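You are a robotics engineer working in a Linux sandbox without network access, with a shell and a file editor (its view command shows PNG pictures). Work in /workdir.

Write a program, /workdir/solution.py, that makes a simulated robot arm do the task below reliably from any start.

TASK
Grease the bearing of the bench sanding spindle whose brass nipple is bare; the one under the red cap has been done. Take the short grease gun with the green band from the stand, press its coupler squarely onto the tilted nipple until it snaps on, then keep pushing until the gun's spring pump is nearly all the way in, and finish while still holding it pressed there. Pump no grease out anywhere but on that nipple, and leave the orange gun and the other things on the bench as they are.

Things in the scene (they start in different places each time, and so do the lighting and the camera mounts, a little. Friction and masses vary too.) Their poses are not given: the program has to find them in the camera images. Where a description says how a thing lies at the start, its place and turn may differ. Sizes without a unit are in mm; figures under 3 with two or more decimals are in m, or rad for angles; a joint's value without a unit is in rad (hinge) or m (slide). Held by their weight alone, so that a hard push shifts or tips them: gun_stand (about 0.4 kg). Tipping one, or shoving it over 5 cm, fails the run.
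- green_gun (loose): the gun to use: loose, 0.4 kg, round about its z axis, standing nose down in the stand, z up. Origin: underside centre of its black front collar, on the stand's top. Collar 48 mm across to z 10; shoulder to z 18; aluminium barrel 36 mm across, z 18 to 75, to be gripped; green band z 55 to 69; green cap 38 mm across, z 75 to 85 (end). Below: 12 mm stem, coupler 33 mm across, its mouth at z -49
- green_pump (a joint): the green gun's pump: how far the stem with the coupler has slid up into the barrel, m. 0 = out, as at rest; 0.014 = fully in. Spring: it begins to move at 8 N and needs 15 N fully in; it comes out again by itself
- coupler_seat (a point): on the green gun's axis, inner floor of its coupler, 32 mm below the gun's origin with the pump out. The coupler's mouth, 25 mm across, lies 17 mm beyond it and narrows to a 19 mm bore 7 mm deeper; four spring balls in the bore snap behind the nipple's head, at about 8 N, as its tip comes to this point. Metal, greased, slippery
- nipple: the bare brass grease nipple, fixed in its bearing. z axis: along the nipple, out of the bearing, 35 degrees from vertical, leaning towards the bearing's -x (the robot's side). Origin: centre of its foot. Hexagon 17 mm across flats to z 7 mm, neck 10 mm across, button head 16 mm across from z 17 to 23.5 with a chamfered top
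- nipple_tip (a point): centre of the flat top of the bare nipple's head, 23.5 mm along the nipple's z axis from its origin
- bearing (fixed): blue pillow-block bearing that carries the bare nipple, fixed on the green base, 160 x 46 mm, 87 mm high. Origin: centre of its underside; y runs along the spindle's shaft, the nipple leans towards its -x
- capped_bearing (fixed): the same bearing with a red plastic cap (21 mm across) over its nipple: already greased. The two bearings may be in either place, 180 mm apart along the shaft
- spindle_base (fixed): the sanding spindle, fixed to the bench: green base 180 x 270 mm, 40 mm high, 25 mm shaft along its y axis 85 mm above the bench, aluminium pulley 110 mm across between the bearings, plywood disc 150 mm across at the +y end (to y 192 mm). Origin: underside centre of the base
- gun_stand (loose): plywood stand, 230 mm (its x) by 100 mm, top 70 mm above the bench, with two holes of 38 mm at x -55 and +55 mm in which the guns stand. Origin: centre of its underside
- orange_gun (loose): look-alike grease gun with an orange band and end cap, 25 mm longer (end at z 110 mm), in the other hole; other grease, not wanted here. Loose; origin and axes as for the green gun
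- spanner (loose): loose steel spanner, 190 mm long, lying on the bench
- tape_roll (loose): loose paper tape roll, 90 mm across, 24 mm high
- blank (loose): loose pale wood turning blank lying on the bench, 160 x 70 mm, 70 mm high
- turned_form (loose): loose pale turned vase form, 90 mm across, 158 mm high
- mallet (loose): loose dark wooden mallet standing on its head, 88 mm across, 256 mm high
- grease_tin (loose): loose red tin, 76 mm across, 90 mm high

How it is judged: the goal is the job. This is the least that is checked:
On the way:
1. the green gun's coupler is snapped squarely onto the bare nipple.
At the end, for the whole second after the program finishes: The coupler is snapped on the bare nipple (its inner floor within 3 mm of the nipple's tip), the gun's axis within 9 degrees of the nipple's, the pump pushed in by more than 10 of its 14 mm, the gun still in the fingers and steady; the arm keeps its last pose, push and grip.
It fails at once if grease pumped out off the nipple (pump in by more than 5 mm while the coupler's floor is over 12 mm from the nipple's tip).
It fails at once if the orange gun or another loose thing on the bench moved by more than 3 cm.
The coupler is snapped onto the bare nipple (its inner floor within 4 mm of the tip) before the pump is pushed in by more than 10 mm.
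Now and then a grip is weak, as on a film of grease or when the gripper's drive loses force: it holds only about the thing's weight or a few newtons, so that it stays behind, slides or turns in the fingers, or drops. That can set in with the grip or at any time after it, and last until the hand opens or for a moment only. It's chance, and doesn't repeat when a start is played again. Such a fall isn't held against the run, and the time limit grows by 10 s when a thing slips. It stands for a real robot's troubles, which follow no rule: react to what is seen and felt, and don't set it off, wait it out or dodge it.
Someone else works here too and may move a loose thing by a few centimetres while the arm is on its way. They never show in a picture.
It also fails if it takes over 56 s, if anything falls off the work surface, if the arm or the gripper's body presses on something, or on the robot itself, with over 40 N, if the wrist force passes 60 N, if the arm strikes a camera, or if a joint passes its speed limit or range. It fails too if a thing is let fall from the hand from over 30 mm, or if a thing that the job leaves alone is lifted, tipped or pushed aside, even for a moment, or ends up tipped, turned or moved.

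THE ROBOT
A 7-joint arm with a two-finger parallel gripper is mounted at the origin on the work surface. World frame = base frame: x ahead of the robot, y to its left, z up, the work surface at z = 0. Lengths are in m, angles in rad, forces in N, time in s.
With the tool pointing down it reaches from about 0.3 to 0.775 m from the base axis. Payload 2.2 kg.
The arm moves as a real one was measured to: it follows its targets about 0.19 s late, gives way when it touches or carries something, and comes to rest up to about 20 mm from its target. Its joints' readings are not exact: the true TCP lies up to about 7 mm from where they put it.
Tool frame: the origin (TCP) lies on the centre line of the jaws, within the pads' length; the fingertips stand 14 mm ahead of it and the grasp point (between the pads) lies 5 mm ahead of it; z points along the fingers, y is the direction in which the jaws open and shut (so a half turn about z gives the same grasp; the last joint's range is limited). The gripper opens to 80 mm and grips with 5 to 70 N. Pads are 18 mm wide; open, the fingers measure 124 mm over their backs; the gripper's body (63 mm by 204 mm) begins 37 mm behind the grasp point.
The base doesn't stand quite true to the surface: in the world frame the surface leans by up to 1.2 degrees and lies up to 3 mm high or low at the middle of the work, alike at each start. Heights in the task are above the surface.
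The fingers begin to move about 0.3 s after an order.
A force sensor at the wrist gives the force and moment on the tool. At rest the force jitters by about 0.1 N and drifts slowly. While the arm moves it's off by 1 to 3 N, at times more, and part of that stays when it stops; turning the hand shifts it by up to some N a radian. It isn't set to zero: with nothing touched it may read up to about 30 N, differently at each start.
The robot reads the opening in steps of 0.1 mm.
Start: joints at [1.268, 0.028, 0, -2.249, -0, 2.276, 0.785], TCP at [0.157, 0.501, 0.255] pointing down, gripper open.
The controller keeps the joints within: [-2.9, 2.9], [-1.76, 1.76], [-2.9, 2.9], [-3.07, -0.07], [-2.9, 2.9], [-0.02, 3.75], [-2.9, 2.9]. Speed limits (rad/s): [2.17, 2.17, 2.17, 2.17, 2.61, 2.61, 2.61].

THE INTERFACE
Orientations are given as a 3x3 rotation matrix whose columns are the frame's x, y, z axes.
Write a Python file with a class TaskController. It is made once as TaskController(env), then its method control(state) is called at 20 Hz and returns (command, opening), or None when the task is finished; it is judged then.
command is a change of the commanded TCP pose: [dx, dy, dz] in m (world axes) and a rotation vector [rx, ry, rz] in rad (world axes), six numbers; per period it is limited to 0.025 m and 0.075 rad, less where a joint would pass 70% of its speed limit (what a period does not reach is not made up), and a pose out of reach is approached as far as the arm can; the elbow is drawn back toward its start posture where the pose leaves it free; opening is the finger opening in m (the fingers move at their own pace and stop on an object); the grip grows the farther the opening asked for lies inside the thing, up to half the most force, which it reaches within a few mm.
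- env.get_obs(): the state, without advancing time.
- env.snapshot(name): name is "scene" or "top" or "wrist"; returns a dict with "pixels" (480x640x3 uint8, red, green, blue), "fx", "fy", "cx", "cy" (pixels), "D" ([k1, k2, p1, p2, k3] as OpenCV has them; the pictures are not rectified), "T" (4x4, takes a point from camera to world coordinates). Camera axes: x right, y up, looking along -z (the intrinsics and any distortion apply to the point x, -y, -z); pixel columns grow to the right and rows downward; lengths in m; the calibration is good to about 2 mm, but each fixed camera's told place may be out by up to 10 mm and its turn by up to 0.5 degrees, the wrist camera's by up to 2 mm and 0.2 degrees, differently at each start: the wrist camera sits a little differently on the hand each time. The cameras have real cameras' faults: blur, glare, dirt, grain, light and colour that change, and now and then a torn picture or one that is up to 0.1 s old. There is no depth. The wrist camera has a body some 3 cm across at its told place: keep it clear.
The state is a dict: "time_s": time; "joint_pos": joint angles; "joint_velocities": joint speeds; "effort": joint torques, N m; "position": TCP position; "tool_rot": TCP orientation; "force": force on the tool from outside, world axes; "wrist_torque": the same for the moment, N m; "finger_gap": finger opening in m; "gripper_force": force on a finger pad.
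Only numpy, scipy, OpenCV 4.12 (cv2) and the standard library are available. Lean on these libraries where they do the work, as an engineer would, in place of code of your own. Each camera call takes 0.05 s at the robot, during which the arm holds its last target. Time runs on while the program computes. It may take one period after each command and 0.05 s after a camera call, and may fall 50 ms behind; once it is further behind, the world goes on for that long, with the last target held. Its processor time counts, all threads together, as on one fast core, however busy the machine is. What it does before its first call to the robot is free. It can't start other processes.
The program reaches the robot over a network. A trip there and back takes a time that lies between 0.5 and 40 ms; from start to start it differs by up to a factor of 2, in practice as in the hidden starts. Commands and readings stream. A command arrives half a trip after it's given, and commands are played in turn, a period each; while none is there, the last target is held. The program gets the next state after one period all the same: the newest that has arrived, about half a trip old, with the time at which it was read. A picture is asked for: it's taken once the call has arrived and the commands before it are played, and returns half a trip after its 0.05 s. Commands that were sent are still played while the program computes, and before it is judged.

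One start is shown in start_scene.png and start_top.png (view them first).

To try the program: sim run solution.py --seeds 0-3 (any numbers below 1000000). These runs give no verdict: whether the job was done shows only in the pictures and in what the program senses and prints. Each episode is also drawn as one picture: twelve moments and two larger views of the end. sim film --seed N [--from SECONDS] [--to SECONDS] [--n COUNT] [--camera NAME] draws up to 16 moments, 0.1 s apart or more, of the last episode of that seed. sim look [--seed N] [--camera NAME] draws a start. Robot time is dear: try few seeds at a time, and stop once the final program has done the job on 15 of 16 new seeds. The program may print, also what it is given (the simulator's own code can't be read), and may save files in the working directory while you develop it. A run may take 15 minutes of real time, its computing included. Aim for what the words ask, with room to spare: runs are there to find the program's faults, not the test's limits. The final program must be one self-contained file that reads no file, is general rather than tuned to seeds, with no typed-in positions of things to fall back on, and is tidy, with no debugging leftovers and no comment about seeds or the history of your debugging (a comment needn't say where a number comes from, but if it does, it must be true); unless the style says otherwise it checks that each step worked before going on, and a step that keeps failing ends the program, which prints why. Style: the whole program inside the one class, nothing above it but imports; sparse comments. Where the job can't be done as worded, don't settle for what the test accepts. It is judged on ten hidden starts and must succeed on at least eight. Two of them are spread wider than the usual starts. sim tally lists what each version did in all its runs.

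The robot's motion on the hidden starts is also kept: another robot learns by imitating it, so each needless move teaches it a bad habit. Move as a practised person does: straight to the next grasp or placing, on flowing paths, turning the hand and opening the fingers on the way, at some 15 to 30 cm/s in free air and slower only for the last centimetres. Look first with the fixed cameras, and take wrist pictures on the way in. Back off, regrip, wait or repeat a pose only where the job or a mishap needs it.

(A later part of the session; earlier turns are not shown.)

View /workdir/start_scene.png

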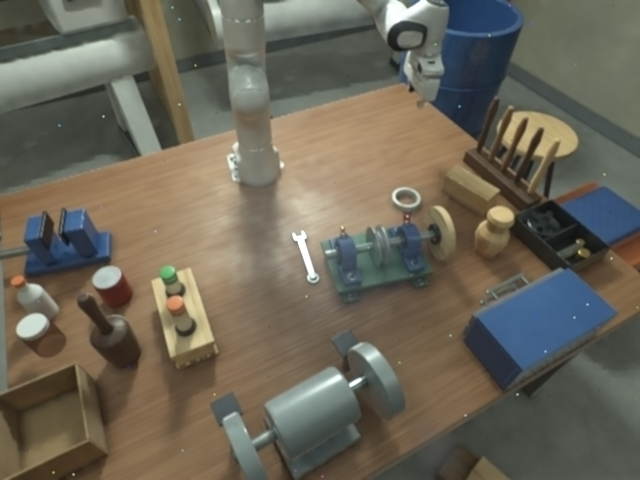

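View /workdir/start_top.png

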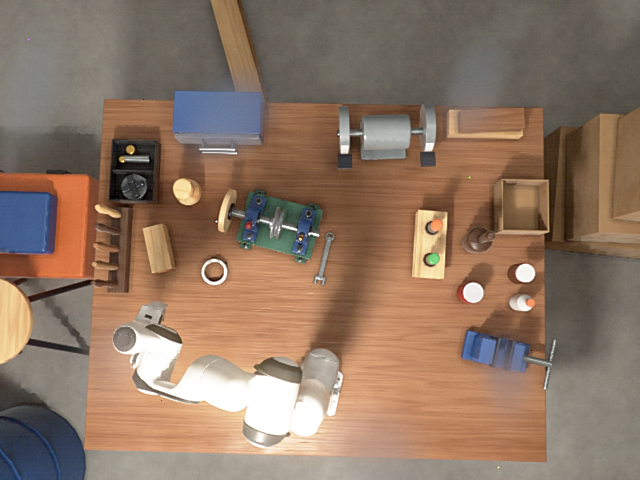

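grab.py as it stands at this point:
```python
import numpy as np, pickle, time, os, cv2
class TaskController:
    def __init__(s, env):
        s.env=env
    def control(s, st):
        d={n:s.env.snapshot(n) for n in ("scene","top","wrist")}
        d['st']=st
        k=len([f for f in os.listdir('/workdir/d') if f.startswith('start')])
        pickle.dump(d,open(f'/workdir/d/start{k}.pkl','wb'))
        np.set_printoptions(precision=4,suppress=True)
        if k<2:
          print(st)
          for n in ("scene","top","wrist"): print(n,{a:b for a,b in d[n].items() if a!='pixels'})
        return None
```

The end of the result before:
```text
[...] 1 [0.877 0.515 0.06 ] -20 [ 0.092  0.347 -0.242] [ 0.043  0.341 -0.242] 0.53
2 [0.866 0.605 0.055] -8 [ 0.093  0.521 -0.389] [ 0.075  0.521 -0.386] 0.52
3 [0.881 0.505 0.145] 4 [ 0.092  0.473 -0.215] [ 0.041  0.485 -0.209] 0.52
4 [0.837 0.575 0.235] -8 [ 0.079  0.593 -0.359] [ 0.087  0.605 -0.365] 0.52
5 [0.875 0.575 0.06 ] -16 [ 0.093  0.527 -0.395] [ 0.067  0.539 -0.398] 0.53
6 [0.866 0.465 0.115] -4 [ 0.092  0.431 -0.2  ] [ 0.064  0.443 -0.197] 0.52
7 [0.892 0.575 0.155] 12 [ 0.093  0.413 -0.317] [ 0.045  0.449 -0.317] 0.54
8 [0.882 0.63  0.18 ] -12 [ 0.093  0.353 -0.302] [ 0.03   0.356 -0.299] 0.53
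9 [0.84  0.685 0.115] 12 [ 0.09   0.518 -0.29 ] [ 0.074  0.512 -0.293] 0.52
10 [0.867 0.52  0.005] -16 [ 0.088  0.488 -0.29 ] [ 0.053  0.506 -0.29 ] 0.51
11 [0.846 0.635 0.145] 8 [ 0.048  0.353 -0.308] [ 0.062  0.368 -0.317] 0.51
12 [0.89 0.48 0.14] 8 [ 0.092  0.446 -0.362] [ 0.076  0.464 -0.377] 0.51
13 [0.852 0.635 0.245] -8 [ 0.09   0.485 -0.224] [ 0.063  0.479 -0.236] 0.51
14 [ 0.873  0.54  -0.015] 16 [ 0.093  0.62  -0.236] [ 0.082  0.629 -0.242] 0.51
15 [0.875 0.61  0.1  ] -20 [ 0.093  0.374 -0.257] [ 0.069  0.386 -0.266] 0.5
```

```bash
cd /workdir; cat > ex1.py <<'E'
import sys; sys.path.insert(0,'/workdir')
import numpy as np, pickle, os, cv2
from scipy.spatial.transform import Rotation as Rot
E
sed -n '4,/^if __name__/p' per.py | head -n -1 >> ex1.py; cat >> ex1.py <<'E'
def Rz(a): return Rot.from_euler('z',a).as_matrix()
DOWN=np.diag([1.,-1,-1])
class TaskController:
    def __init__(s, env):
        s.env=env; s.g=s.run(); s.log=[]; s.pics=[]; s.open=.08
    def control(s, st):
        s.st=st
        try: p,R=next(s.g)
        except StopIteration:
            k=len([f for f in os.listdir('/workdir/d') if f.startswith('ex')])
            pickle.dump((s.log,s.pics),open(f'/workdir/d/ex{k}.pkl','wb')); return None
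        c=np.r_[p-s.p,Rot.from_matrix(R@s.R.T).as_rotvec()]; s.p,s.R=p,R
        s.log.append(dict(st,cp=p,cR=R,open=s.open))
        return c,s.open
    def snap(s,n='wrist'):
        c=s.env.snapshot(n); c['st']=s.st; c['after']=s.env.get_obs(); c['name']=n; s.pics.append(c); return c
    def go(s,p,R,T,every=0):
        p0,R0=s.p,s.R; w=Rot.from_matrix(R@R0.T).as_rotvec(); n=int(T*20)
        for i in range(1,n+1):
            u=i/n; u=u*u*(3-2*u)
            if every and i%every==0: s.snap()
            yield p0+(p-p0)*u, Rot.from_rotvec(w*u).as_matrix()@R0
    def wait(s,T):
        for i in range(int(T*20)): yield s.p,s.R
    def run(s):
        s.p=s.st['position'].copy(); s.R=s.st['tool_rot'].copy()
        c=s.snap('top'); s.snap('scene'); sp=spindle(c); g=gun(c,sp[1:]); print(sp,g)
        G=np.array([g[1],g[2],.155])
        yield from s.go(np.array([sp[1]-.05,sp[2],.27]),Rz(.3)@DOWN,2.5,10)
        yield from s.go(G+[0,0,.09],DOWN,2,8)
        yield from s.wait(1); c=s.snap()
        for it in range(2):
            r,gg,b=cv2.split(chroma(c,1.5)); m=(gg-np.maximum(r,b)>.05).astype(np.uint8)
            n,l,stt,cen=cv2.connectedComponentsWithStats(m); uv=project(c,G)
            i=min([i for i in range(1,n) if stt[i,4]>500],key=lambda i:np.linalg.norm(cen[i]-uv))
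            G=onplane(c,cen[i],.146); print(G)
            for j in range(2):
                e=np.r_[G[:2],.20 if it==0 else .19]-s.st['position']; eR=DOWN@s.st['tool_rot'].T
                yield from s.go(s.p+e,eR@s.R,.6); yield from s.wait(.6); print(np.r_[G[:2],.2]-s.st['position'])
            c=s.snap()
        for j in range(3):
            e=np.r_[G[:2],[.16,.13,.122][j]]-s.st['position']
            yield from s.go(s.p+e,s.R,.6); yield from s.wait(.5); s.snap(); print(s.st['position'],s.st['force'])
        s.open=.02; yield from s.wait(1.2); s.snap(); print(s.st['finger_gap'],s.st['gripper_force'],s.st['force'])
        yield from s.go(s.p+[0,0,.15],s.R,1.5,8); yield from s.wait(.6); s.snap();print(s.st['finger_gap'],s.st['force'])
        a=sp[3]; Rn=Rz(a)@Rot.from_euler('y',-35,degrees=True).as_matrix()
        for y in (-.09,.09):
            tip=np.array([sp[1],sp[2],0])+Rz(a)@[-.04,y,.145]
            yield from s.go(tip+Rn@[-.0,0,.104+.09],Rn@DOWN,2.2,8); yield from s.wait(1); s.snap()
            yield from s.go(tip+Rn@[-.025,0,.104+.045],Rn@DOWN,1); yield from s.wait(1); s.snap(); s.snap('scene');s.snap('top')
            yield from s.go(tip+Rn@[-.0,0,.104+.09],Rn@DOWN,1)
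E
sim run ex1.py --seeds 3; ls pics
```

```text
seed 3: ran (33.38 s, 0.28 s of it while the program computed)
  peaks (forces smoothed over 0.04 s; joint_speed as a share of its limit): {'wrist_N': 6.13, 'joint_speed': 0.26}
  printed:
    (0.8807220458984375, np.float64(0.5050000000000003), np.float64(0.14500000000000068), np.float64(0.06981317007977318)) (np.float32(0.0924238), np.float64(0.47300000000000025), np.float64(-0.21499999999999964))
    [ 0.4706626  -0.21126355  0.146     ]
    [-0.00448321  0.00223289  0.00081417]
    [-0.00483851  0.00171016  0.00250737]
    [ 0.46959732 -0.21030605  0.146     ]
    [-0.00088472 -0.00053887  0.01109588]
    [-0.00088081 -0.00081835  0.01003274]
    [ 0.46427641 -0.20798195  0.16521951] [ 6.33729261 -0.61239845  0.16027548]
    [ 0.46576124 -0.20902122  0.12854024] [ 6.51468645 -0.65252154  0.43230933]
    [ 0.46817279 -0.20961726  0.12426617] [ 6.14925371 -0.5537175   0.257988  ]
    0.03538 35.00295102596283 [4.7993706  0.17786759 2.3928018 ]
    0.03538 [ 6.73146776 -0.71534444 -4.37926487]
seed 3 drawn, picture: /workdir/pics/film_17_3.png
1 run
film_17_3.png
look_1.png
```

View /workdir/pics/film_17_3.png

```bash
cd /workdir; python3 - <<'E'
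import pickle,cv2,numpy as np
from scipy.spatial.transform import Rotation as Rot
np.set_printoptions(precision=1,suppress=True,linewidth=200)
log,pics=pickle.load(open('d/ex0.pkl','rb'))
W=[p for p in pics if p['name']=='wrist']
ims=[]
for i,p in enumerate(W):
    im=cv2.resize(p['pixels'][...,::-1],None,fx=.5,fy=.5,interpolation=cv2.INTER_AREA); cv2.putText(im,f"{i} {p['st']['time_s']:.2f}",(5,20),0,.6,(255,255,255),2); ims.append(im)
    a=p['after']; R=a['tool_rot']
    print(i,round(p['st']['time_s'],3),round(a['time_s'],3),R.T@(p['T'][:3,3]-a['position'])*1000,p['st']['tool_rot'].T@(p['T'][:3,3]-p['st']['position'])*1000,Rot.from_matrix(R.T@p['T'][:3,:3]).as_euler('xyz',degrees=True))
while len(ims)%6: ims.append(ims[0]*0)
cv2.imwrite('a.png',np.vstack([np.hstack(ims[i:i+6]) for i in range(0,len(ims),6)]))
for l in log[::4]:
    print(f"{l['time_s']:.2f}",l['cp']*1000,(l['position']-l['cp'])*1000,np.degrees(Rot.from_matrix(l['tool_rot']@l['cR'].T).as_rotvec()),l['force'],l['wrist_torque']*10,l['finger_gap'])
E
python3 -c "import matplotlib"
```

View /workdir/a.png

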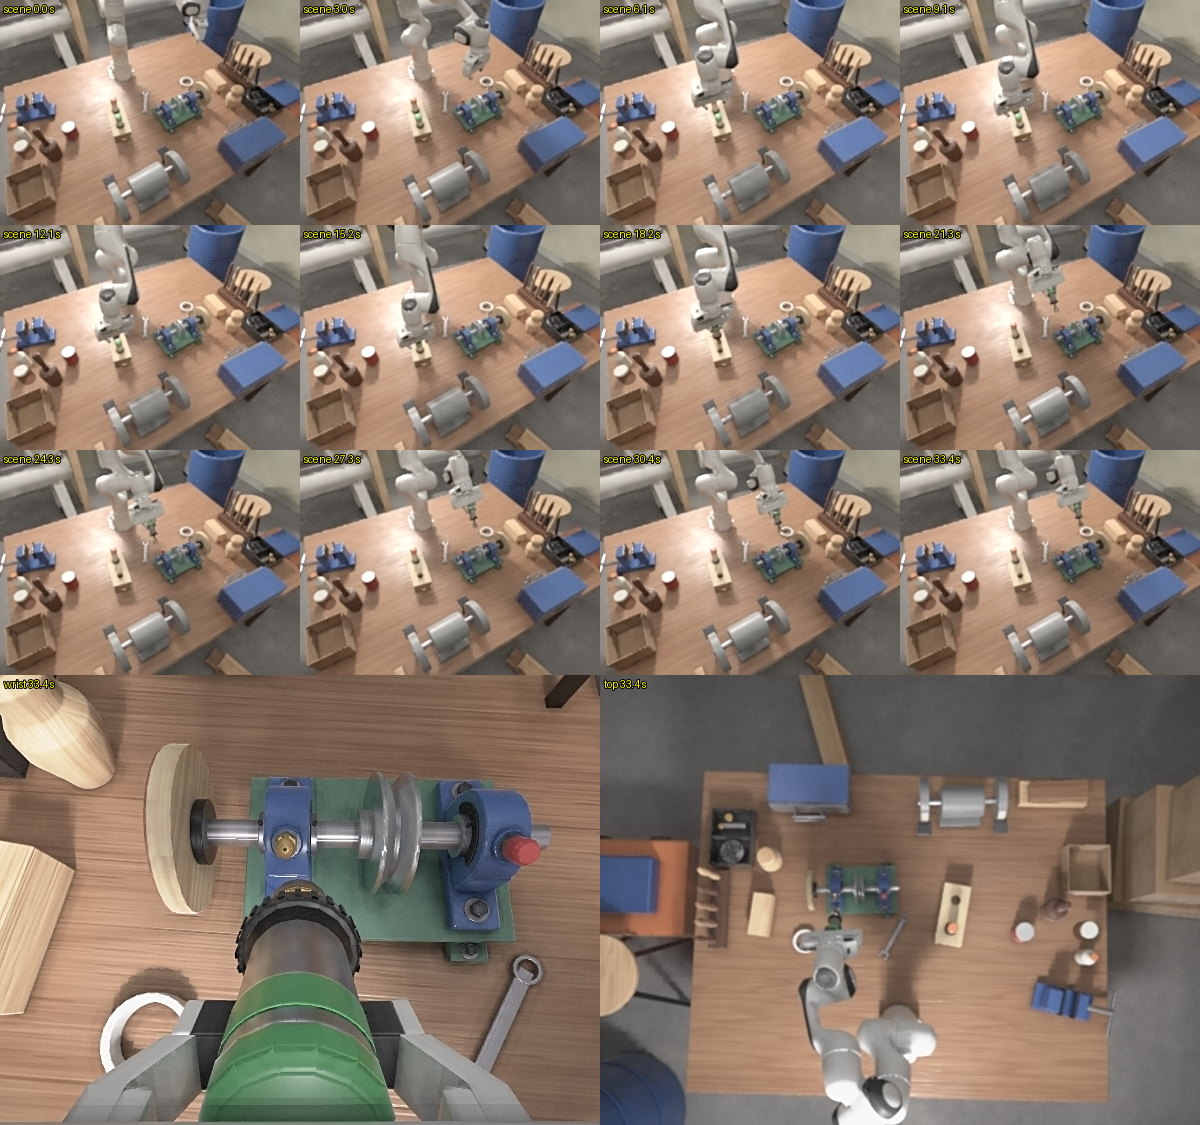

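```text
0 0.833 0.892 [ 71.   -4.7 -79.4] [ 69.4   1.6 -78. ] [161.2   0.   89.5]
1 1.392 1.458 [ 74.4 -15.4 -77.3] [ 68.9   3.  -78.3] [161.    0.2  88.3]
2 1.958 2.025 [ 70.9 -18.9 -77.2] [ 69.3   3.6 -78.3] [160.9   0.1  88. ]
3 2.525 2.583 [ 68.7 -12.5 -77. ] [ 69.7   3.1 -78.3] [160.9   0.1  88.5]
4 3.083 3.142 [ 67.9  -4.2 -78.2] [ 69.9   1.7 -78.2] [161.   -0.1  89.5]
5 3.542 3.608 [ 69.6  -4.4 -78.1] [ 69.6   1.4 -78.2] [161.    0.   89.5]
6 4.008 4.067 [ 70.9 -11.3 -79.5] [ 69.4   2.7 -77.9] [161.2   0.1  89.4]
7 4.467 4.525 [ 71.8 -13.5 -78.2] [ 69.2   3.1 -78.2] [160.9   0.1  89.4]
8 4.925 4.992 [ 70.  -13.  -78.9] [ 69.5   2.8 -78.1] [161.   -0.   89.4]
9 5.392 5.458 [ 69.3  -6.1 -78.8] [ 69.7   1.8 -78.1] [161.   -0.   89.7]
10 6.508 6.567 [ 69.6   0.8 -78.2] [ 69.6   0.8 -78.2] [161.   0.  90.]
11 8.967 9.025 [ 69.6   0.8 -78.2] [ 69.6   0.8 -78.2] [161.    0.1  90. ]
12 11.425 11.492 [ 69.6   0.8 -78.2] [ 69.6   0.8 -78.2] [161.   0.  90.]
13 12.592 12.65 [ 69.6   0.8 -78.2] [ 69.6   0.8 -78.2] [161.   0.  90.]
14 13.75 13.808 [ 69.6   0.8 -78.2] [ 69.6   0.8 -78.2] [161.   0.  90.]
15 14.908 14.975 [ 69.6   0.8 -78.1] [ 69.6   0.8 -78.2] [161.   0.  90.]
16 16.175 16.242 [ 69.6   0.8 -78.2] [ 69.6   0.8 -78.2] [161.   0.  90.]
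17 16.592 16.65 [ 69.4   0.7 -78. ] [ 69.6   0.8 -78.2] [161.   0.  90.]
18 17.05 17.108 [ 69.6   0.8 -71.3] [ 69.7   0.8 -79.3] [161.2   0.1  90. ]
19 17.508 17.575 [ 69.2   0.9 -70.2] [ 69.7   0.8 -79.3] [161.    0.1  90. ]
20 18.525 18.583 [ 69.6   0.8 -78.2] [ 69.6   0.8 -78.2] [161.   0.  90.]
21 18.933 18.992 [ 69.8   2.5 -77.6] [ 69.6   0.6 -78.3] [161.    0.   90.1]
22 19.392 19.458 [ 73.4   9.1 -75.8] [ 69.1  -0.3 -78.5] [160.    0.1  90.1]
23 19.858 19.925 [ 74.3  11.9 -74.9] [ 68.9  -0.7 -78.6] [159.8   0.1  90.3]
24 20.325 20.383 [ 73.2   9.9 -75.1] [ 69.   -0.7 -78.7] [160.    0.   90.1]
25 20.783 20.842 [ 72.1   6.7 -75.9] [ 69.2  -0.2 -78.6] [160.4   0.1  90.1]
26 22.092 22.158 [ 69.6   0.8 -78.2] [ 69.6   0.8 -78.2] [161.   0.  90.]
27 24.158 24.217 [ 69.6   0.8 -78.2] [ 69.6   0.8 -78.2] [161.   0.  90.]
28 25.683 25.75 [ 69.9   2.5 -78.5] [ 69.6   0.6 -78.1] [161.1  -0.   90. ]
29 26.15 26.208 [ 69.2   5.2 -78.2] [ 69.7   0.1 -78.2] [161.  -0.  90.]
30 26.608 26.667 [ 69.5   7.  -77.9] [ 69.6  -0.2 -78.2] [161.   0.  90.]
31 27.067 27.133 [ 69.8   7.8 -77.7] [ 69.6  -0.2 -78.2] [161.    0.1  90. ]
32 27.533 27.592 [ 69.7   4.5 -77.7] [ 69.6   0.1 -78.2] [161.   0.  90.]
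33 28.842 28.9 [ 69.6   0.9 -78.2] [ 69.6   0.8 -78.2] [161.1   0.   90. ]
34 30.9 30.967 [ 69.6   0.9 -78.1] [ 69.6   0.8 -78.2] [161.   0.  90.]
0.00 [156.8 500.4 251.7] [-0.4  0.4 -0. ] [-0.   0.   0.1] [ 6.5 -0.1  0.5] [ 0.  -0.9 -0.5] 0.080504
0.58 [164.8 490.9 252.2] [-8.3 10.  -0.5] [-0.   0.   1.6] [ 6.1 -0.   0.5] [ 0.  -0.6 -0.4] 0.080504
0.78 [182.  470.4 253.3] [-20.6  27.9  -2.6] [-0.2  0.   4.1] [ 5.5  0.4 -0.2] [ 0.5 -0.3 -0.4] 0.08004
1.04 [206.5 441.2 254.8] [-23.7  39.5  -7.6] [-0.8  0.3  5.8] [ 6.1  0.7 -0.6] [ 0.5 -0.8 -0.4] 0.08004
1.24 [236.5 405.4 256.6] [-32.8  52.6  -8.1] [-0.9  0.6  7.8] [6.1 0.8 1.3] [ 0.8 -0.5 -0.4] 0.08004
1.51 [270.2 365.2 258.7] [-25.   45.2  -6.4] [-0.8  1.1  6.8] [ 6.7 -1.5 -0.8] [-0.5 -2.  -0.4] 0.08004
1.71 [305.7 322.9 260.9] [-36.6  56.6  -6. ] [-0.6  1.2  8.7] [6.5 0.4 1.1] [ 0.8 -0.3 -0.3] 0.08004
1.91 [341.2 280.6 263. ] [-38.9  59.5  -6.5] [-0.5  1.1  9.2] [ 6.5 -0.7 -0.6] [ 0.5 -0.8 -0.3] 0.08004
2.17 [374.9 240.4 265.1] [-28.3  45.3  -5.3] [-0.1  1.   7.4] [ 6.2 -0.1 -0.4] [-0.2 -1.1 -0.3] 0.08004
2.38 [404.9 204.7 266.9] [-34.5  49.1  -6.3] [0.1 0.9 8. ] [6.2 0.5 0.8] [ 0.4 -0.9 -0.2] 0.08004
2.63 [429.5 175.4 268.4] [-25.7  27.8  -5.4] [0.5 0.7 5. ] [ 8.2 -1.1 -0.9] [-1.2 -1.6 -0.3] 0.08004
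2.83 [446.6 155.  269.5] [-26.4  25.2  -2.2] [0.9 0.2 4.7] [ 6.4 -0.1  0.8] [-0.  -0.8 -0.2] 0.08004
3.03 [454.6 145.4 270. ] [-17.9  14.3  -0.9] [ 0.7 -0.2  3.1] [ 6.4 -1.1 -0.1] [-0.4 -1.  -0.1] 0.08004
3.29 [455.3 139.2 269.6] [-5.4  5.4 -1.1] [ 0.3 -0.4  1.2] [ 6.6 -0.9  0. ] [-0.4 -1.  -0.2] 0.08004
3.49 [456.5 115.8 268. ] [-4.5 24.9 -0.2] [ 0.1 -0.3  1.8] [ 6.3 -0.   0.4] [ 0.5 -0.5  0. ] 0.08004
3.76 [458.3  78.3 265.4] [-0.3 41.2  2.4] [ 0.1 -0.3  1.1] [6.6 0.1 0.5] [ 0.3 -0.9 -0. ] 0.08004
3.96 [460.7  31.1 262.1] [ 1.1 61.4  3.1] [0.  0.  1.6] [6.5 0.2 0.8] [ 1.  -0.8 -0. ] 0.08004
4.22 [463.3 -21.5 258.4] [ 2.2 57.8  1.7] [0.1 0.7 1.4] [ 8.  -0.6  0.3] [-0.1 -1.1 -0. ] 0.08004
4.42 [466.  -75.2 254.7] [ 0.3 69.   4. ] [0.2 0.7 1.9] [6.8 0.8 0.3] [ 0.6 -1.1 -0. ] 0.08004
4.67 [ 468.5 -125.6  251.2] [-5.3 54.7  5.3] [0.5 0.3 1.4] [ 6.7 -0.7  0.5] [-0.6 -0.8  0. ] 0.08004
4.88 [ 470.7 -168.5  248.2] [-9.4 57.7  4.8] [0.1 0.1 1.7] [ 6.7  1.1 -0.5] [ 0.4 -0.7  0. ] 0.08004
5.14 [ 472.2 -199.5  246.1] [-9.9 35.3  3.4] [-0.2  0.2  0.8] [ 6.4 -1.   0.4] [-0.5 -0.7  0.1] 0.08004
5.34 [ 473.  -214.3  245. ] [-8.2 25.7  2.4] [-0.2  0.2  0.3] [ 6.4 -0.6  0.4] [-0. -1.  0.] 0.08004
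5.61 [ 473. -215.  245.] [-7.   2.5 -0.1] [-0.4  0.3 -0.8] [ 6.6 -1.3  0.3] [-0.6 -0.9  0.1] 0.08004
5.81 [ 473. -215.  245.] [-5.3  2.3 -0.8] [-0.5  0.4 -0.7] [ 6.6 -0.6  0.3] [ 0.1 -1.   0. ] 0.08004
6.01 [ 473. -215.  245.] [-4.7  3.3 -0.7] [-0.5  0.4 -0.5] [ 6.5 -0.6  0.1] [ 0.1 -0.9  0.1] 0.08004
6.21 [ 473. -215.  245.] [-4.7  3.  -0.8] [-0.5  0.4 -0.6] [ 6.5 -0.8  0.3] [ 0.1 -0.9  0.1] 0.08004
6.41 [ 473. -215.  245.] [-4.7  3.  -0.8] [-0.5  0.4 -0.6] [ 6.7 -0.5  0.2] [ 0.1 -0.8  0. ] 0.08004
6.67 [ 473.4 -214.9  238.1] [-5.1  2.9  6.1] [-0.5  0.4 -0.7] [ 6.6 -0.6  0.5] [ 0.  -0.9  0.1] 0.08004
6.87 [ 474.5 -214.5  217.4] [-5.7  2.5 24.5] [-0.7  0.6 -1. ] [ 6.3 -0.5  0.5] [ 0.1 -0.6  0. ] 0.08004
7.07 [ 475.3 -214.3  201.7] [-2.8  1.6 25.9] [-0.7  0.6 -1.1] [ 6.8 -1.   1. ] [-0.1 -1.   0.1] 0.08004
7.27 [ 475.4 -214.3  200.8] [-0.9  1.2  5.9] [-0.6  0.8 -0.8] [ 6.4 -0.7 -0.7] [-0.  -0.9  0.1] 0.08004
7.47 [ 475.4 -214.3  200.8] [-0.4  0.9 -1.4] [-0.6  1.  -0.8] [ 6.3 -0.6 -0.1] [-0.  -0.9  0. ] 0.08004
7.67 [ 475.4 -214.3  200.8] [-0.3  0.7 -1.5] [-0.5  0.9 -0.8] [ 6.3 -0.7  0.2] [-0.1 -1.   0. ] 0.08004
7.87 [ 474.7 -213.9  200.9] [ 0.5  0.5 -1.8] [-0.4  1.  -0.8] [ 6.4 -0.9  0.3] [-0.1 -0.9  0. ] 0.08004
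8.07 [ 472.6 -212.9  201.3] [ 2.9 -0.5 -2.3] [-0.4  1.2 -1. ] [ 6.5 -0.7  0.3] [-0.  -0.9  0. ] 0.08004
8.27 [ 471.  -212.1  201.6] [ 4.9 -1.4 -2.6] [-0.4  1.2 -1. ] [ 6.4 -0.7  0.3] [-0.1 -0.9  0. ] 0.08004
8.47 [ 470.9 -212.   201.6] [ 4.7 -1.3 -3.5] [-0.3  1.1 -0.9] [ 6.4 -0.8  0.3] [-0.1 -0.8  0.1] 0.08004
8.67 [ 470.9 -212.   201.6] [ 4.5 -1.1 -4. ] [-0.3  1.1 -0.9] [ 6.4 -0.7  0.2] [-0.1 -0.8  0. ] 0.08004
8.87 [ 470.9 -212.   201.6] [ 4.6 -1.  -4.1] [-0.2  1.  -0.9] [ 6.3 -0.7  0. ] [-0.1 -0.8  0.1] 0.08004
9.12 [ 470.  -211.6  200.5] [ 5.6 -1.3 -3. ] [-0.1  1.  -0.9] [ 6.5 -0.6  0.1] [-0.1 -0.8  0. ] 0.08004
9.32 [ 467.2 -210.4  197. ] [ 8.1 -2.4 -0.1] [ 0.  1. -1.] [ 6.3 -0.8  0.4] [-0.2 -0.9  0.1] 0.08004
9.53 [ 465.1 -209.4  194.3] [ 8.3 -2.2 -0.7] [ 0.1  1.  -1. ] [ 6.5 -1.   0.6] [-0.1 -0.8  0.1] 0.08004
9.72 [ 465.  -209.4  194.1] [ 6.  -0.9 -4.2] [ 0.2  0.9 -1. ] [ 6.4 -0.7  0.3] [-0.1 -0.7  0. ] 0.08004
9.93 [ 465.  -209.4  194.1] [ 5.4 -0.4 -5.2] [ 0.2  0.9 -1. ] [ 6.5 -0.7  0.3] [-0.1 -0.7  0. ] 0.08004
10.12 [ 465.  -209.4  194.1] [ 5.5 -0.4 -5.2] [ 0.2  0.9 -1. ] [ 6.5 -0.7  0.4] [-0.2 -0.7  0.1] 0.08004
10.32 [ 464.8 -209.4  194.3] [ 5.7 -0.3 -5.4] [ 0.3  0.8 -1. ] [ 6.3 -0.7  0.3] [-0.2 -0.8 -0. ] 0.08004
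10.53 [ 464.4 -209.7  194.8] [ 6.1  0.  -5.9] [ 0.6  0.7 -1.1] [ 6.4 -0.7  0.2] [-0.3 -0.8  0. ] 0.08004
10.72 [ 464.1 -209.9  195.2] [ 6.5  0.2 -5.9] [ 0.8  0.6 -1.1] [ 6.7 -0.7 -0. ] [-0.2 -0.7  0.1] 0.08004
10.93 [ 464.1 -209.9  195.2] [ 6.5  0.3 -5.4] [ 0.8  0.6 -1.1] [ 6.3 -0.6  0.4] [-0.2 -0.8  0.1] 0.08004
11.12 [ 464.1 -209.9  195.2] [ 6.4  0.4 -5.2] [ 0.8  0.5 -1.1] [ 6.5 -0.6  0.2] [-0.2 -0.7  0. ] 0.08004
11.32 [ 464.1 -209.9  195.2] [ 6.4  0.4 -5.3] [ 0.8  0.5 -1.1] [ 6.4 -0.7  0.1] [-0.2 -0.7  0. ] 0.08004
11.59 [ 464.  -210.   190.6] [ 6.5  0.5 -0.6] [ 0.8  0.5 -1.1] [ 6.4 -0.7  0.2] [-0.2 -0.8  0. ] 0.08004
11.79 [ 463.5 -210.4  176.5] [ 6.2  1.1 12.1] [ 0.8  0.4 -1.1] [ 6.3 -0.7  0.3] [-0.3 -0.8  0.1] 0.08004
11.99 [ 463.2 -210.7  165.9] [ 3.   2.4 16. ] [ 0.7  0.2 -1.2] [ 6.6 -0.3  0.2] [-0.2 -0.5  0. ] 0.08004
12.19 [ 463.2 -210.7  165.3] [1.  2.8 5. ] [ 0.6  0.3 -1.2] [ 6.3 -0.9  0.3] [-0.1 -0.5  0. ] 0.08004
12.39 [ 463.2 -210.7  165.3] [ 0.9  2.7 -0. ] [ 0.6  0.4 -1.2] [ 6.4 -0.6  0.2] [-0.1 -0.7  0. ] 0.08004
12.59 [ 463.3 -210.8  164.6] [1.  2.8 0.6] [ 0.6  0.3 -1.2] [ 6.3 -0.6  0.2] [-0.1 -0.7  0.1] 0.08004
12.85 [ 465.2 -211.6  152. ] [-0.8  3.6 13.2] [ 0.6  0.3 -1.2] [ 6.4 -0.8  0.4] [-0.1 -0.5 -0. ] 0.08004
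13.05 [ 467.7 -212.7  135.5] [-2.1  4.  24. ] [ 0.5  0.1 -1.2] [ 6.6 -0.7  0.8] [-0.1 -0.6  0.1] 0.08004
13.25 [ 468.5 -213.   130. ] [-2.4  3.8 12.7] [ 0.4  0.2 -1.2] [ 6. -1. -0.] [-0.1 -0.7  0.1] 0.08004
13.45 [ 468.5 -213.   130. ] [-2.9  4.  -0.3] [ 0.4  0.5 -1.2] [ 6.5 -0.7 -0.1] [-0.1 -0.7  0. ] 0.08004
13.65 [ 468.5 -213.   130. ] [-2.8  4.  -1.5] [ 0.4  0.4 -1.2] [ 6.7 -0.5  0.2] [-0.1 -0.8  0. ] 0.08004
13.91 [ 469.1 -213.2  129. ] [-3.4  4.2 -0.5] [ 0.4  0.4 -1.2] [ 6.6 -0.5  0.3] [-0.  -0.7  0. ] 0.08004
14.11 [ 470.9 -213.8  126. ] [-5.   4.8  2.6] [ 0.4  0.4 -1.2] [ 6.4 -0.4  0.2] [-0.  -0.7  0. ] 0.08004
14.31 [ 472.3 -214.3  123.6] [-6.   5.3  4.4] [ 0.4  0.3 -1.2] [ 6.6 -0.4  0.3] [-0.  -0.7  0. ] 0.08004
14.51 [ 472.4 -214.3  123.5] [-5.1  5.1  2.1] [ 0.4  0.3 -1.2] [ 6.3 -0.3  0.1] [-0.1 -0.7  0.1] 0.08004
14.71 [ 472.4 -214.3  123.5] [-4.5  4.8  0.7] [ 0.4  0.3 -1.1] [ 6.1 -0.5  0.1] [-0.  -0.6  0.1] 0.08004
14.91 [ 472.4 -214.3  123.5] [-4.2  4.7  0.8] [ 0.4  0.3 -1.2] [ 6.1 -0.6  0.3] [-0.1 -0.7  0. ] 0.08004
15.18 [ 472.4 -214.3  123.5] [-4.1  4.7  0.8] [ 0.4  0.3 -1.2] [ 6.2 -0.6  0.2] [-0.1 -0.6  0.1] 0.08004
15.38 [ 472.4 -214.3  123.5] [-4.1  4.7  0.8] [ 0.4  0.3 -1.2] [ 6.2 -0.5  0.3] [-0.1 -0.6  0.1] 0.074588
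15.57 [ 472.4 -214.3  123.5] [-4.1  4.7  0.8] [ 0.4  0.3 -1.2] [ 6.2 -0.6  0.1] [-0.  -0.6  0.1] 0.055216
15.78 [ 472.4 -214.3  123.5] [-4.1  4.9  0.8] [ 0.4  0.3 -1.1] [ 6.   0.2 -0.2] [ 0.2  0.8 -0.2] 0.03538
15.97 [ 472.4 -214.3  123.5] [-4.   4.9  0.8] [ 0.4  0.3 -1.1] [4.7 0.3 2.3] [ 1.4  2.9 -0.2] 0.03538
16.18 [ 472.4 -214.3  124. ] [-4.   4.9  0.3] [ 0.4  0.3 -1.1] [4.8 0.2 2.4] [ 1.3  2.9 -0.1] 0.03538
16.44 [ 472.4 -214.3  134.6] [ -4.    4.9 -10.3] [ 0.4  0.2 -1.1] [4.6 0.4 2.2] [ 1.4  3.1 -0.2] 0.03538
16.70 [ 472.4 -214.3  155.9] [ -3.    4.5 -30.8] [ 0.4  0.1 -1.1] [ 6.  -0.9 -4.3] [0.  0.1 0. ] 0.03538
16.90 [ 472.4 -214.3  183.6] [  0.2   3.2 -51.8] [ 0.3 -0.  -1. ] [ 6.1 -0.  -5.9] [-0.1 -0.1  0. ] 0.03538
17.16 [ 472.4 -214.3  213.4] [  1.1   2.6 -50.1] [ 0.6  0.3 -0.9] [ 5.1  0.2 -6. ] [0.  5.  0.2] 0.03538
17.36 [ 472.4 -214.3  241.1] [  1.6   2.2 -51.1] [ 0.6 -0.1 -0.9] [ 6.5 -1.2 -4.8] [-0.4 -0.1  0. ] 0.03538
17.62 [ 472.4 -214.3  262.4] [  3.6   2.4 -36.3] [ 0.7 -0.3 -0.8] [ 6.  -0.7 -4.1] [-0.3  0.   0. ] 0.03538
17.82 [ 472.4 -214.3  273. ] [  3.    2.8 -29.6] [ 0.7 -0.4 -0.8] [ 6.   0.2 -4.9] [-0.3  0.2  0. ] 0.03538
18.02 [ 472.4 -214.3  273.5] [  2.8   2.8 -19.1] [ 0.7 -0.4 -0.7] [ 6.5 -0.9 -4. ] [-0.4  0.1 -0. ] 0.03538
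18.23 [ 472.4 -214.3  273.5] [  2.7   2.8 -16.1] [ 0.7 -0.5 -0.7] [ 6.9 -0.8 -4.4] [-0.5 -0.   0. ] 0.03538
18.43 [ 472.4 -214.3  273.5] [  2.5   2.8 -16.2] [ 0.8 -0.4 -0.7] [ 6.7 -0.9 -4.5] [-0.4  0.1  0.1] 0.03538
18.68 [ 470.9 -210.9  273.9] [  4.   -0.6 -16.6] [ 0.7  0.1 -0.8] [ 6.7 -0.9 -4.5] [-0.4  0.1  0. ] 0.03538
18.88 [ 464.8 -196.7  275.6] [ 10.5 -13.9 -18.1] [ 0.6  1.9 -0.8] [ 6.6 -0.8 -4.9] [-0.7  0.3 -0. ] 0.03538
19.14 [ 454.9 -173.9  278.3] [ 17.  -27.4 -17.6] [ 0.4  4.7 -0.3] [ 6.8 -1.  -5.2] [-0.8  0.4  0. ] 0.03538
19.34 [ 442.2 -144.5  281.7] [ 23.3 -41.2 -18.2] [ 0.3  6.5 -0.3] [ 6.5 -1.8 -4.5] [-1.4  1.1 -0. ] 0.03538
19.61 [ 427.8 -111.1  285.6] [ 23.5 -39.2 -17.5] [0.3 6.9 0.2] [ 6.5 -0.3 -4. ] [-0.4  3.5  0.1] 0.03538
19.81 [412.6 -76.  289.7] [ 27.8 -47.7 -18.1] [0.3 7.9 0.3] [ 8.4 -2.6 -3.6] [-1.5  4.5 -0.2] 0.03538
20.07 [397.6 -41.4 293.8] [ 23.5 -38.3 -17.1] [0.  7.4 1.1] [ 6.3 -0.1 -4.9] [-0.6  7.4  0.1] 0.03538
20.27 [383.9  -9.8 297.5] [ 24.6 -42.4 -17.1] [-0.2  7.8  0.9] [ 6.5 -1.  -4.7] [-1.6  8.5 -0.2] 0.03538
20.53 [372.5  16.6 300.6] [ 17.8 -28.4 -16. ] [-0.4  6.7  1.2] [ 6.5 -0.6 -3.9] [-0.5 11.   0.3] 0.03538
20.73 [364.4  35.4 302.8] [ 14.8 -25.6 -15.2] [-0.4  6.2  1.1] [ 5.4 -1.1 -4.5] [-1.2 11.8  0. ] 0.03538
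20.99 [360.5  44.3 303.9] [  6.2 -10.1 -13.8] [-0.4  4.4  1.2] [ 6.   0.1 -4.2] [-0.8 13.3  0.4] 0.03538
21.19 [360.4  44.7 303.9] [  0.8   0.6 -12.8] [0.6 3.2 0.4] [ 6.6  0.3 -4.4] [-0.5 13.7  0.5] 0.03538
21.39 [360.4  44.7 303.9] [ -1.5   4.1 -12.1] [0.6 2.8 0.4] [ 6.4 -0.5 -4.1] [-1.1 13.7  0.2] 0.03538
21.59 [360.4  44.7 303.9] [ -1.9   3.8 -12.2] [0.7 2.8 0.3] [ 6.5 -0.7 -4.3] [-1.2 13.7  0.1] 0.03538
21.79 [360.4  44.7 303.9] [ -1.9   3.8 -12.3] [0.7 2.7 0.3] [ 6.6 -0.7 -4.3] [-1.3 13.7  0.1] 0.03538
21.99 [360.4  44.7 303.9] [ -1.9   3.8 -12.3] [0.7 2.7 0.3] [ 6.6 -0.7 -4.3] [-1.3 13.7  0.1] 0.03538
22.26 [360.7  44.7 300.8] [-2.2  3.8 -9.1] [0.7 2.7 0.3] [ 6.6 -0.6 -4.2] [-1.2 13.7  0.1] 0.03538
22.46 [361.9  44.8 289.5] [-3.9  4.6  1.3] [1.1 2.5 0. ] [ 6.2 -0.3 -3.6] [-1.3 13.4  0.1] 0.03538
22.66 [363.4  44.9 274.5] [-5.8  6.5 12.3] [1.5 1.9 0.1] [ 6.5 -0.5 -3.4] [-1.4 13.7  0.2] 0.03538
22.86 [364.9  45.  260.7] [-5.5  6.3 15.1] [1.5 1.5 0.1] [ 6.6 -0.3 -4.4] [-1.1 14.1  0.5] 0.03538
23.06 [365.7  45.  253.1] [-4.2  1.   7.8] [ 1.   1.6 -0.3] [ 6.5 -0.7 -4.3] [-1.8 14.1 -0.3] 0.03538
23.26 [365.7  45.  252.7] [-3.8  1.  -4.4] [ 0.5  2.  -0.4] [ 6.6 -0.2 -4.5] [-0.8 14.4  0.1] 0.03538
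23.46 [365.7  45.  252.7] [-4.1  1.7 -9.1] [ 0.4  2.3 -0.4] [ 6.6 -0.5 -4.5] [-0.8 14.1  0.1] 0.03538
23.66 [365.7  45.  252.7] [-4.   1.6 -9. ] [ 0.3  2.2 -0.4] [ 6.6 -0.6 -4.3] [-0.8 13.9  0.1] 0.03538
23.86 [365.7  45.  252.7] [-4.   1.6 -9. ] [ 0.3  2.2 -0.4] [ 6.6 -0.4 -4.4] [-0.9 13.9  0.1] 0.03538
24.06 [365.7  45.  252.7] [-4.   1.6 -9. ] [ 0.3  2.2 -0.4] [ 6.4 -0.5 -4.4] [-0.9 13.9  0.1] 0.03538
24.43 [365.4  45.  255.8] [ -3.7   1.7 -12.1] [ 0.3  2.2 -0.4] [ 6.4 -0.6 -4.3] [-0.9 13.9  0.1] 0.03538
24.63 [364.2  44.9 267.1] [ -2.5   1.7 -23.4] [ 0.3  2.2 -0.4] [ 6.4 -0.6 -4.7] [-0.8 14.3  0.1] 0.03538
24.83 [362.6  44.8 282.1] [ -1.    2.1 -34.1] [ 0.5  2.  -0.3] [ 6.6 -0.4 -5. ] [-0.9 14.3  0.2] 0.03538
25.03 [361.2  44.7 295.9] [ -0.7   1.8 -35.5] [0.5 1.9 0.5] [ 7.  -0.1 -4.1] [-1.2 14.3  0.2] 0.03538
25.23 [360.4  44.7 303.5] [ -0.8   0.9 -27. ] [0.4 1.5 1. ] [ 6.9 -0.2 -4.4] [-1.4 14.   0.1] 0.03538
25.43 [360.2  47.1 303.9] [ -2.3  -2.  -16.6] [0.4 1.1 1.1] [ 6.3 -0.4 -3.7] [-1.4 14.1  0. ] 0.03538
25.63 [359.5  56.9 303.9] [ -2.5 -10.5 -13.5] [0.4 0.9 1.1] [ 6.7 -1.  -4.2] [-1.6 14.2 -0.1] 0.03538
25.90 [358.4  72.7 303.9] [ -2.5 -18.9 -15.1] [0.1 1.1 0.9] [ 6.6 -1.1 -4. ] [-1.5 14.5 -0.1] 0.03538
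26.10 [357.   93.  303.9] [ -1.4 -28.7 -15.1] [-0.1  1.2  0.8] [ 6.5 -0.2 -5. ] [-1.5 14.3 -0.3] 0.03538
26.36 [355.4 116.2 303.9] [ -0.2 -30.3 -14. ] [-0.4  1.3  0.7] [ 7.  -0.8 -4.5] [-1.2 14.1  0. ] 0.03538
26.56 [353.7 140.6 303.9] [  0.5 -36.2 -13.7] [-0.5  1.3  0.7] [ 5.8 -1.1 -3.9] [-1.4 14.3 -0.2] 0.03538
26.82 [352.  164.5 303.9] [ -0.1 -31.1 -12.6] [-0.5  1.1  0.8] [ 7.  -0.8 -4. ] [-1.  14.3  0.1] 0.03538
27.02 [350.5 186.5 303.9] [ -0.9 -33.  -12. ] [-0.5  1.   0.9] [ 6.4 -1.2 -4.5] [-1.3 14.2 -0.1] 0.03538
27.28 [349.2 204.8 303.9] [ -3.9 -22.6 -11. ] [-0.2  0.8  1.2] [ 6.   0.1 -4.5] [-1.  14.4  0.2] 0.03538
27.48 [348.3 217.8 303.9] [ -5.7 -20.5 -10.5] [0.  0.7 1.3] [ 6.6 -0.6 -4.7] [-1.3 14.6  0.1] 0.03538
27.74 [347.8 224.  303.9] [ -7.5 -10.5  -9.2] [-0.1  0.5  1.3] [ 6.6 -0.5 -4.3] [-0.9 14.6  0.3] 0.03538
27.94 [347.8 224.2 303.9] [-7.6 -5.9 -9.1] [-0.2  0.6  1.2] [ 6.8 -0.7 -4.3] [-1.2 14.1  0.1] 0.03538
28.14 [347.8 224.2 303.9] [ -7.6  -4.3 -10.5] [-0.5  0.9  1. ] [ 6.7 -0.7 -4.6] [-0.9 14.4  0.1] 0.03538
28.34 [347.8 224.2 303.9] [ -7.5  -4.3 -11.8] [-0.9  1.1  0.8] [ 6.2 -0.4 -4.1] [-0.8 14.4  0.1] 0.03538
28.54 [347.8 224.2 303.9] [ -6.4  -5.4 -11.7] [-1.1  1.2  0.6] [ 6.7 -0.5 -4.4] [-0.6 14.3  0.1] 0.03538
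28.74 [347.8 224.2 303.9] [ -5.2  -6.5 -11.6] [-1.3  1.4  0.4] [ 6.5 -0.6 -4.3] [-0.6 14.   0.1] 0.03538
29.00 [348.1 224.3 300.8] [-5.6 -6.2 -8.4] [-1.3  1.6  0.4] [ 6.6 -0.4 -4.3] [-0.5 14.   0.2] 0.03538
29.20 [349.3 224.3 289.5] [-6.6 -5.3  2.1] [-1.2  1.6  0.4] [ 6.2 -0.5 -4.4] [-0.6 14.1  0.1] 0.03538
29.40 [350.9 224.4 274.5] [-6.1 -3.9 12.4] [-0.9  1.6  0.5] [ 6.6 -0.2 -3. ] [-0.6 13.5  0.2] 0.03538
29.60 [352.3 224.5 260.7] [-7.5 -2.6 12.8] [-0.5  1.7  0.7] [ 6.2 -0.3 -4.3] [-0.9 14.   0.2] 0.03538
29.80 [353.1 224.6 253.1] [-9.1 -1.6  5.2] [-0.5  1.9  0.8] [ 6.2 -0.2 -4.7] [-0.9 14.4  0.2] 0.03538
30.00 [353.1 224.6 252.7] [-7.9 -1.6 -4.3] [-0.4  2.1  0.8] [ 6.5 -0.6 -4.3] [-0.7 14.   0.2] 0.03538
30.20 [353.1 224.6 252.7] [-7.2 -1.7 -7.2] [-0.3  2.3  0.8] [ 6.4 -0.8 -4.1] [-0.9 13.8  0.1] 0.03538
30.40 [353.1 224.6 252.7] [-7.2 -1.4 -7.2] [-0.3  2.3  0.8] [ 6.4 -0.7 -3.9] [-1.  13.8  0.1] 0.03538
30.60 [353.1 224.6 252.7] [-7.2 -1.1 -7.2] [-0.4  2.2  0.8] [ 6.4 -0.8 -4. ] [-1.  13.9  0.1] 0.03538
30.80 [353.1 224.6 252.7] [-7.2 -0.9 -7.1] [-0.4  2.2  0.8] [ 6.4 -0.5 -4.1] [-0.9 13.9  0.1] 0.03538
31.18 [352.8 224.6 255.8] [ -7.   -0.6 -10.2] [-0.4  2.2  0.8] [ 6.4 -0.5 -4.1] [-0.9 13.8  0.1] 0.03538
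31.38 [351.6 224.5 267.1] [ -5.8  -0.5 -21.5] [-0.4  2.2  0.8] [ 6.4 -0.3 -4.3] [-0.6 14.2  0.3] 0.03538
31.57 [350.1 224.4 282.1] [ -1.9  -2.5 -32.5] [-0.2  1.8  0.6] [ 6.8 -0.9 -4.2] [-1.  13.8  0. ] 0.03538
31.77 [348.6 224.3 295.9] [  0.2  -2.8 -34.9] [0.2 1.8 0.3] [ 6.4 -1.2 -4.6] [-1.1 14.1 -0. ] 0.03538
31.98 [347.9 224.2 303.5] [  0.1  -1.6 -27.6] [0.2 1.6 0.4] [ 6.5 -0.7 -4.1] [-0.9 13.9  0.1] 0.03538
Traceback (most recent call last):
  File "<string>", line 1, in <module>
    import matplotlib
ModuleNotFoundError: No module named 'matplotlib'
```

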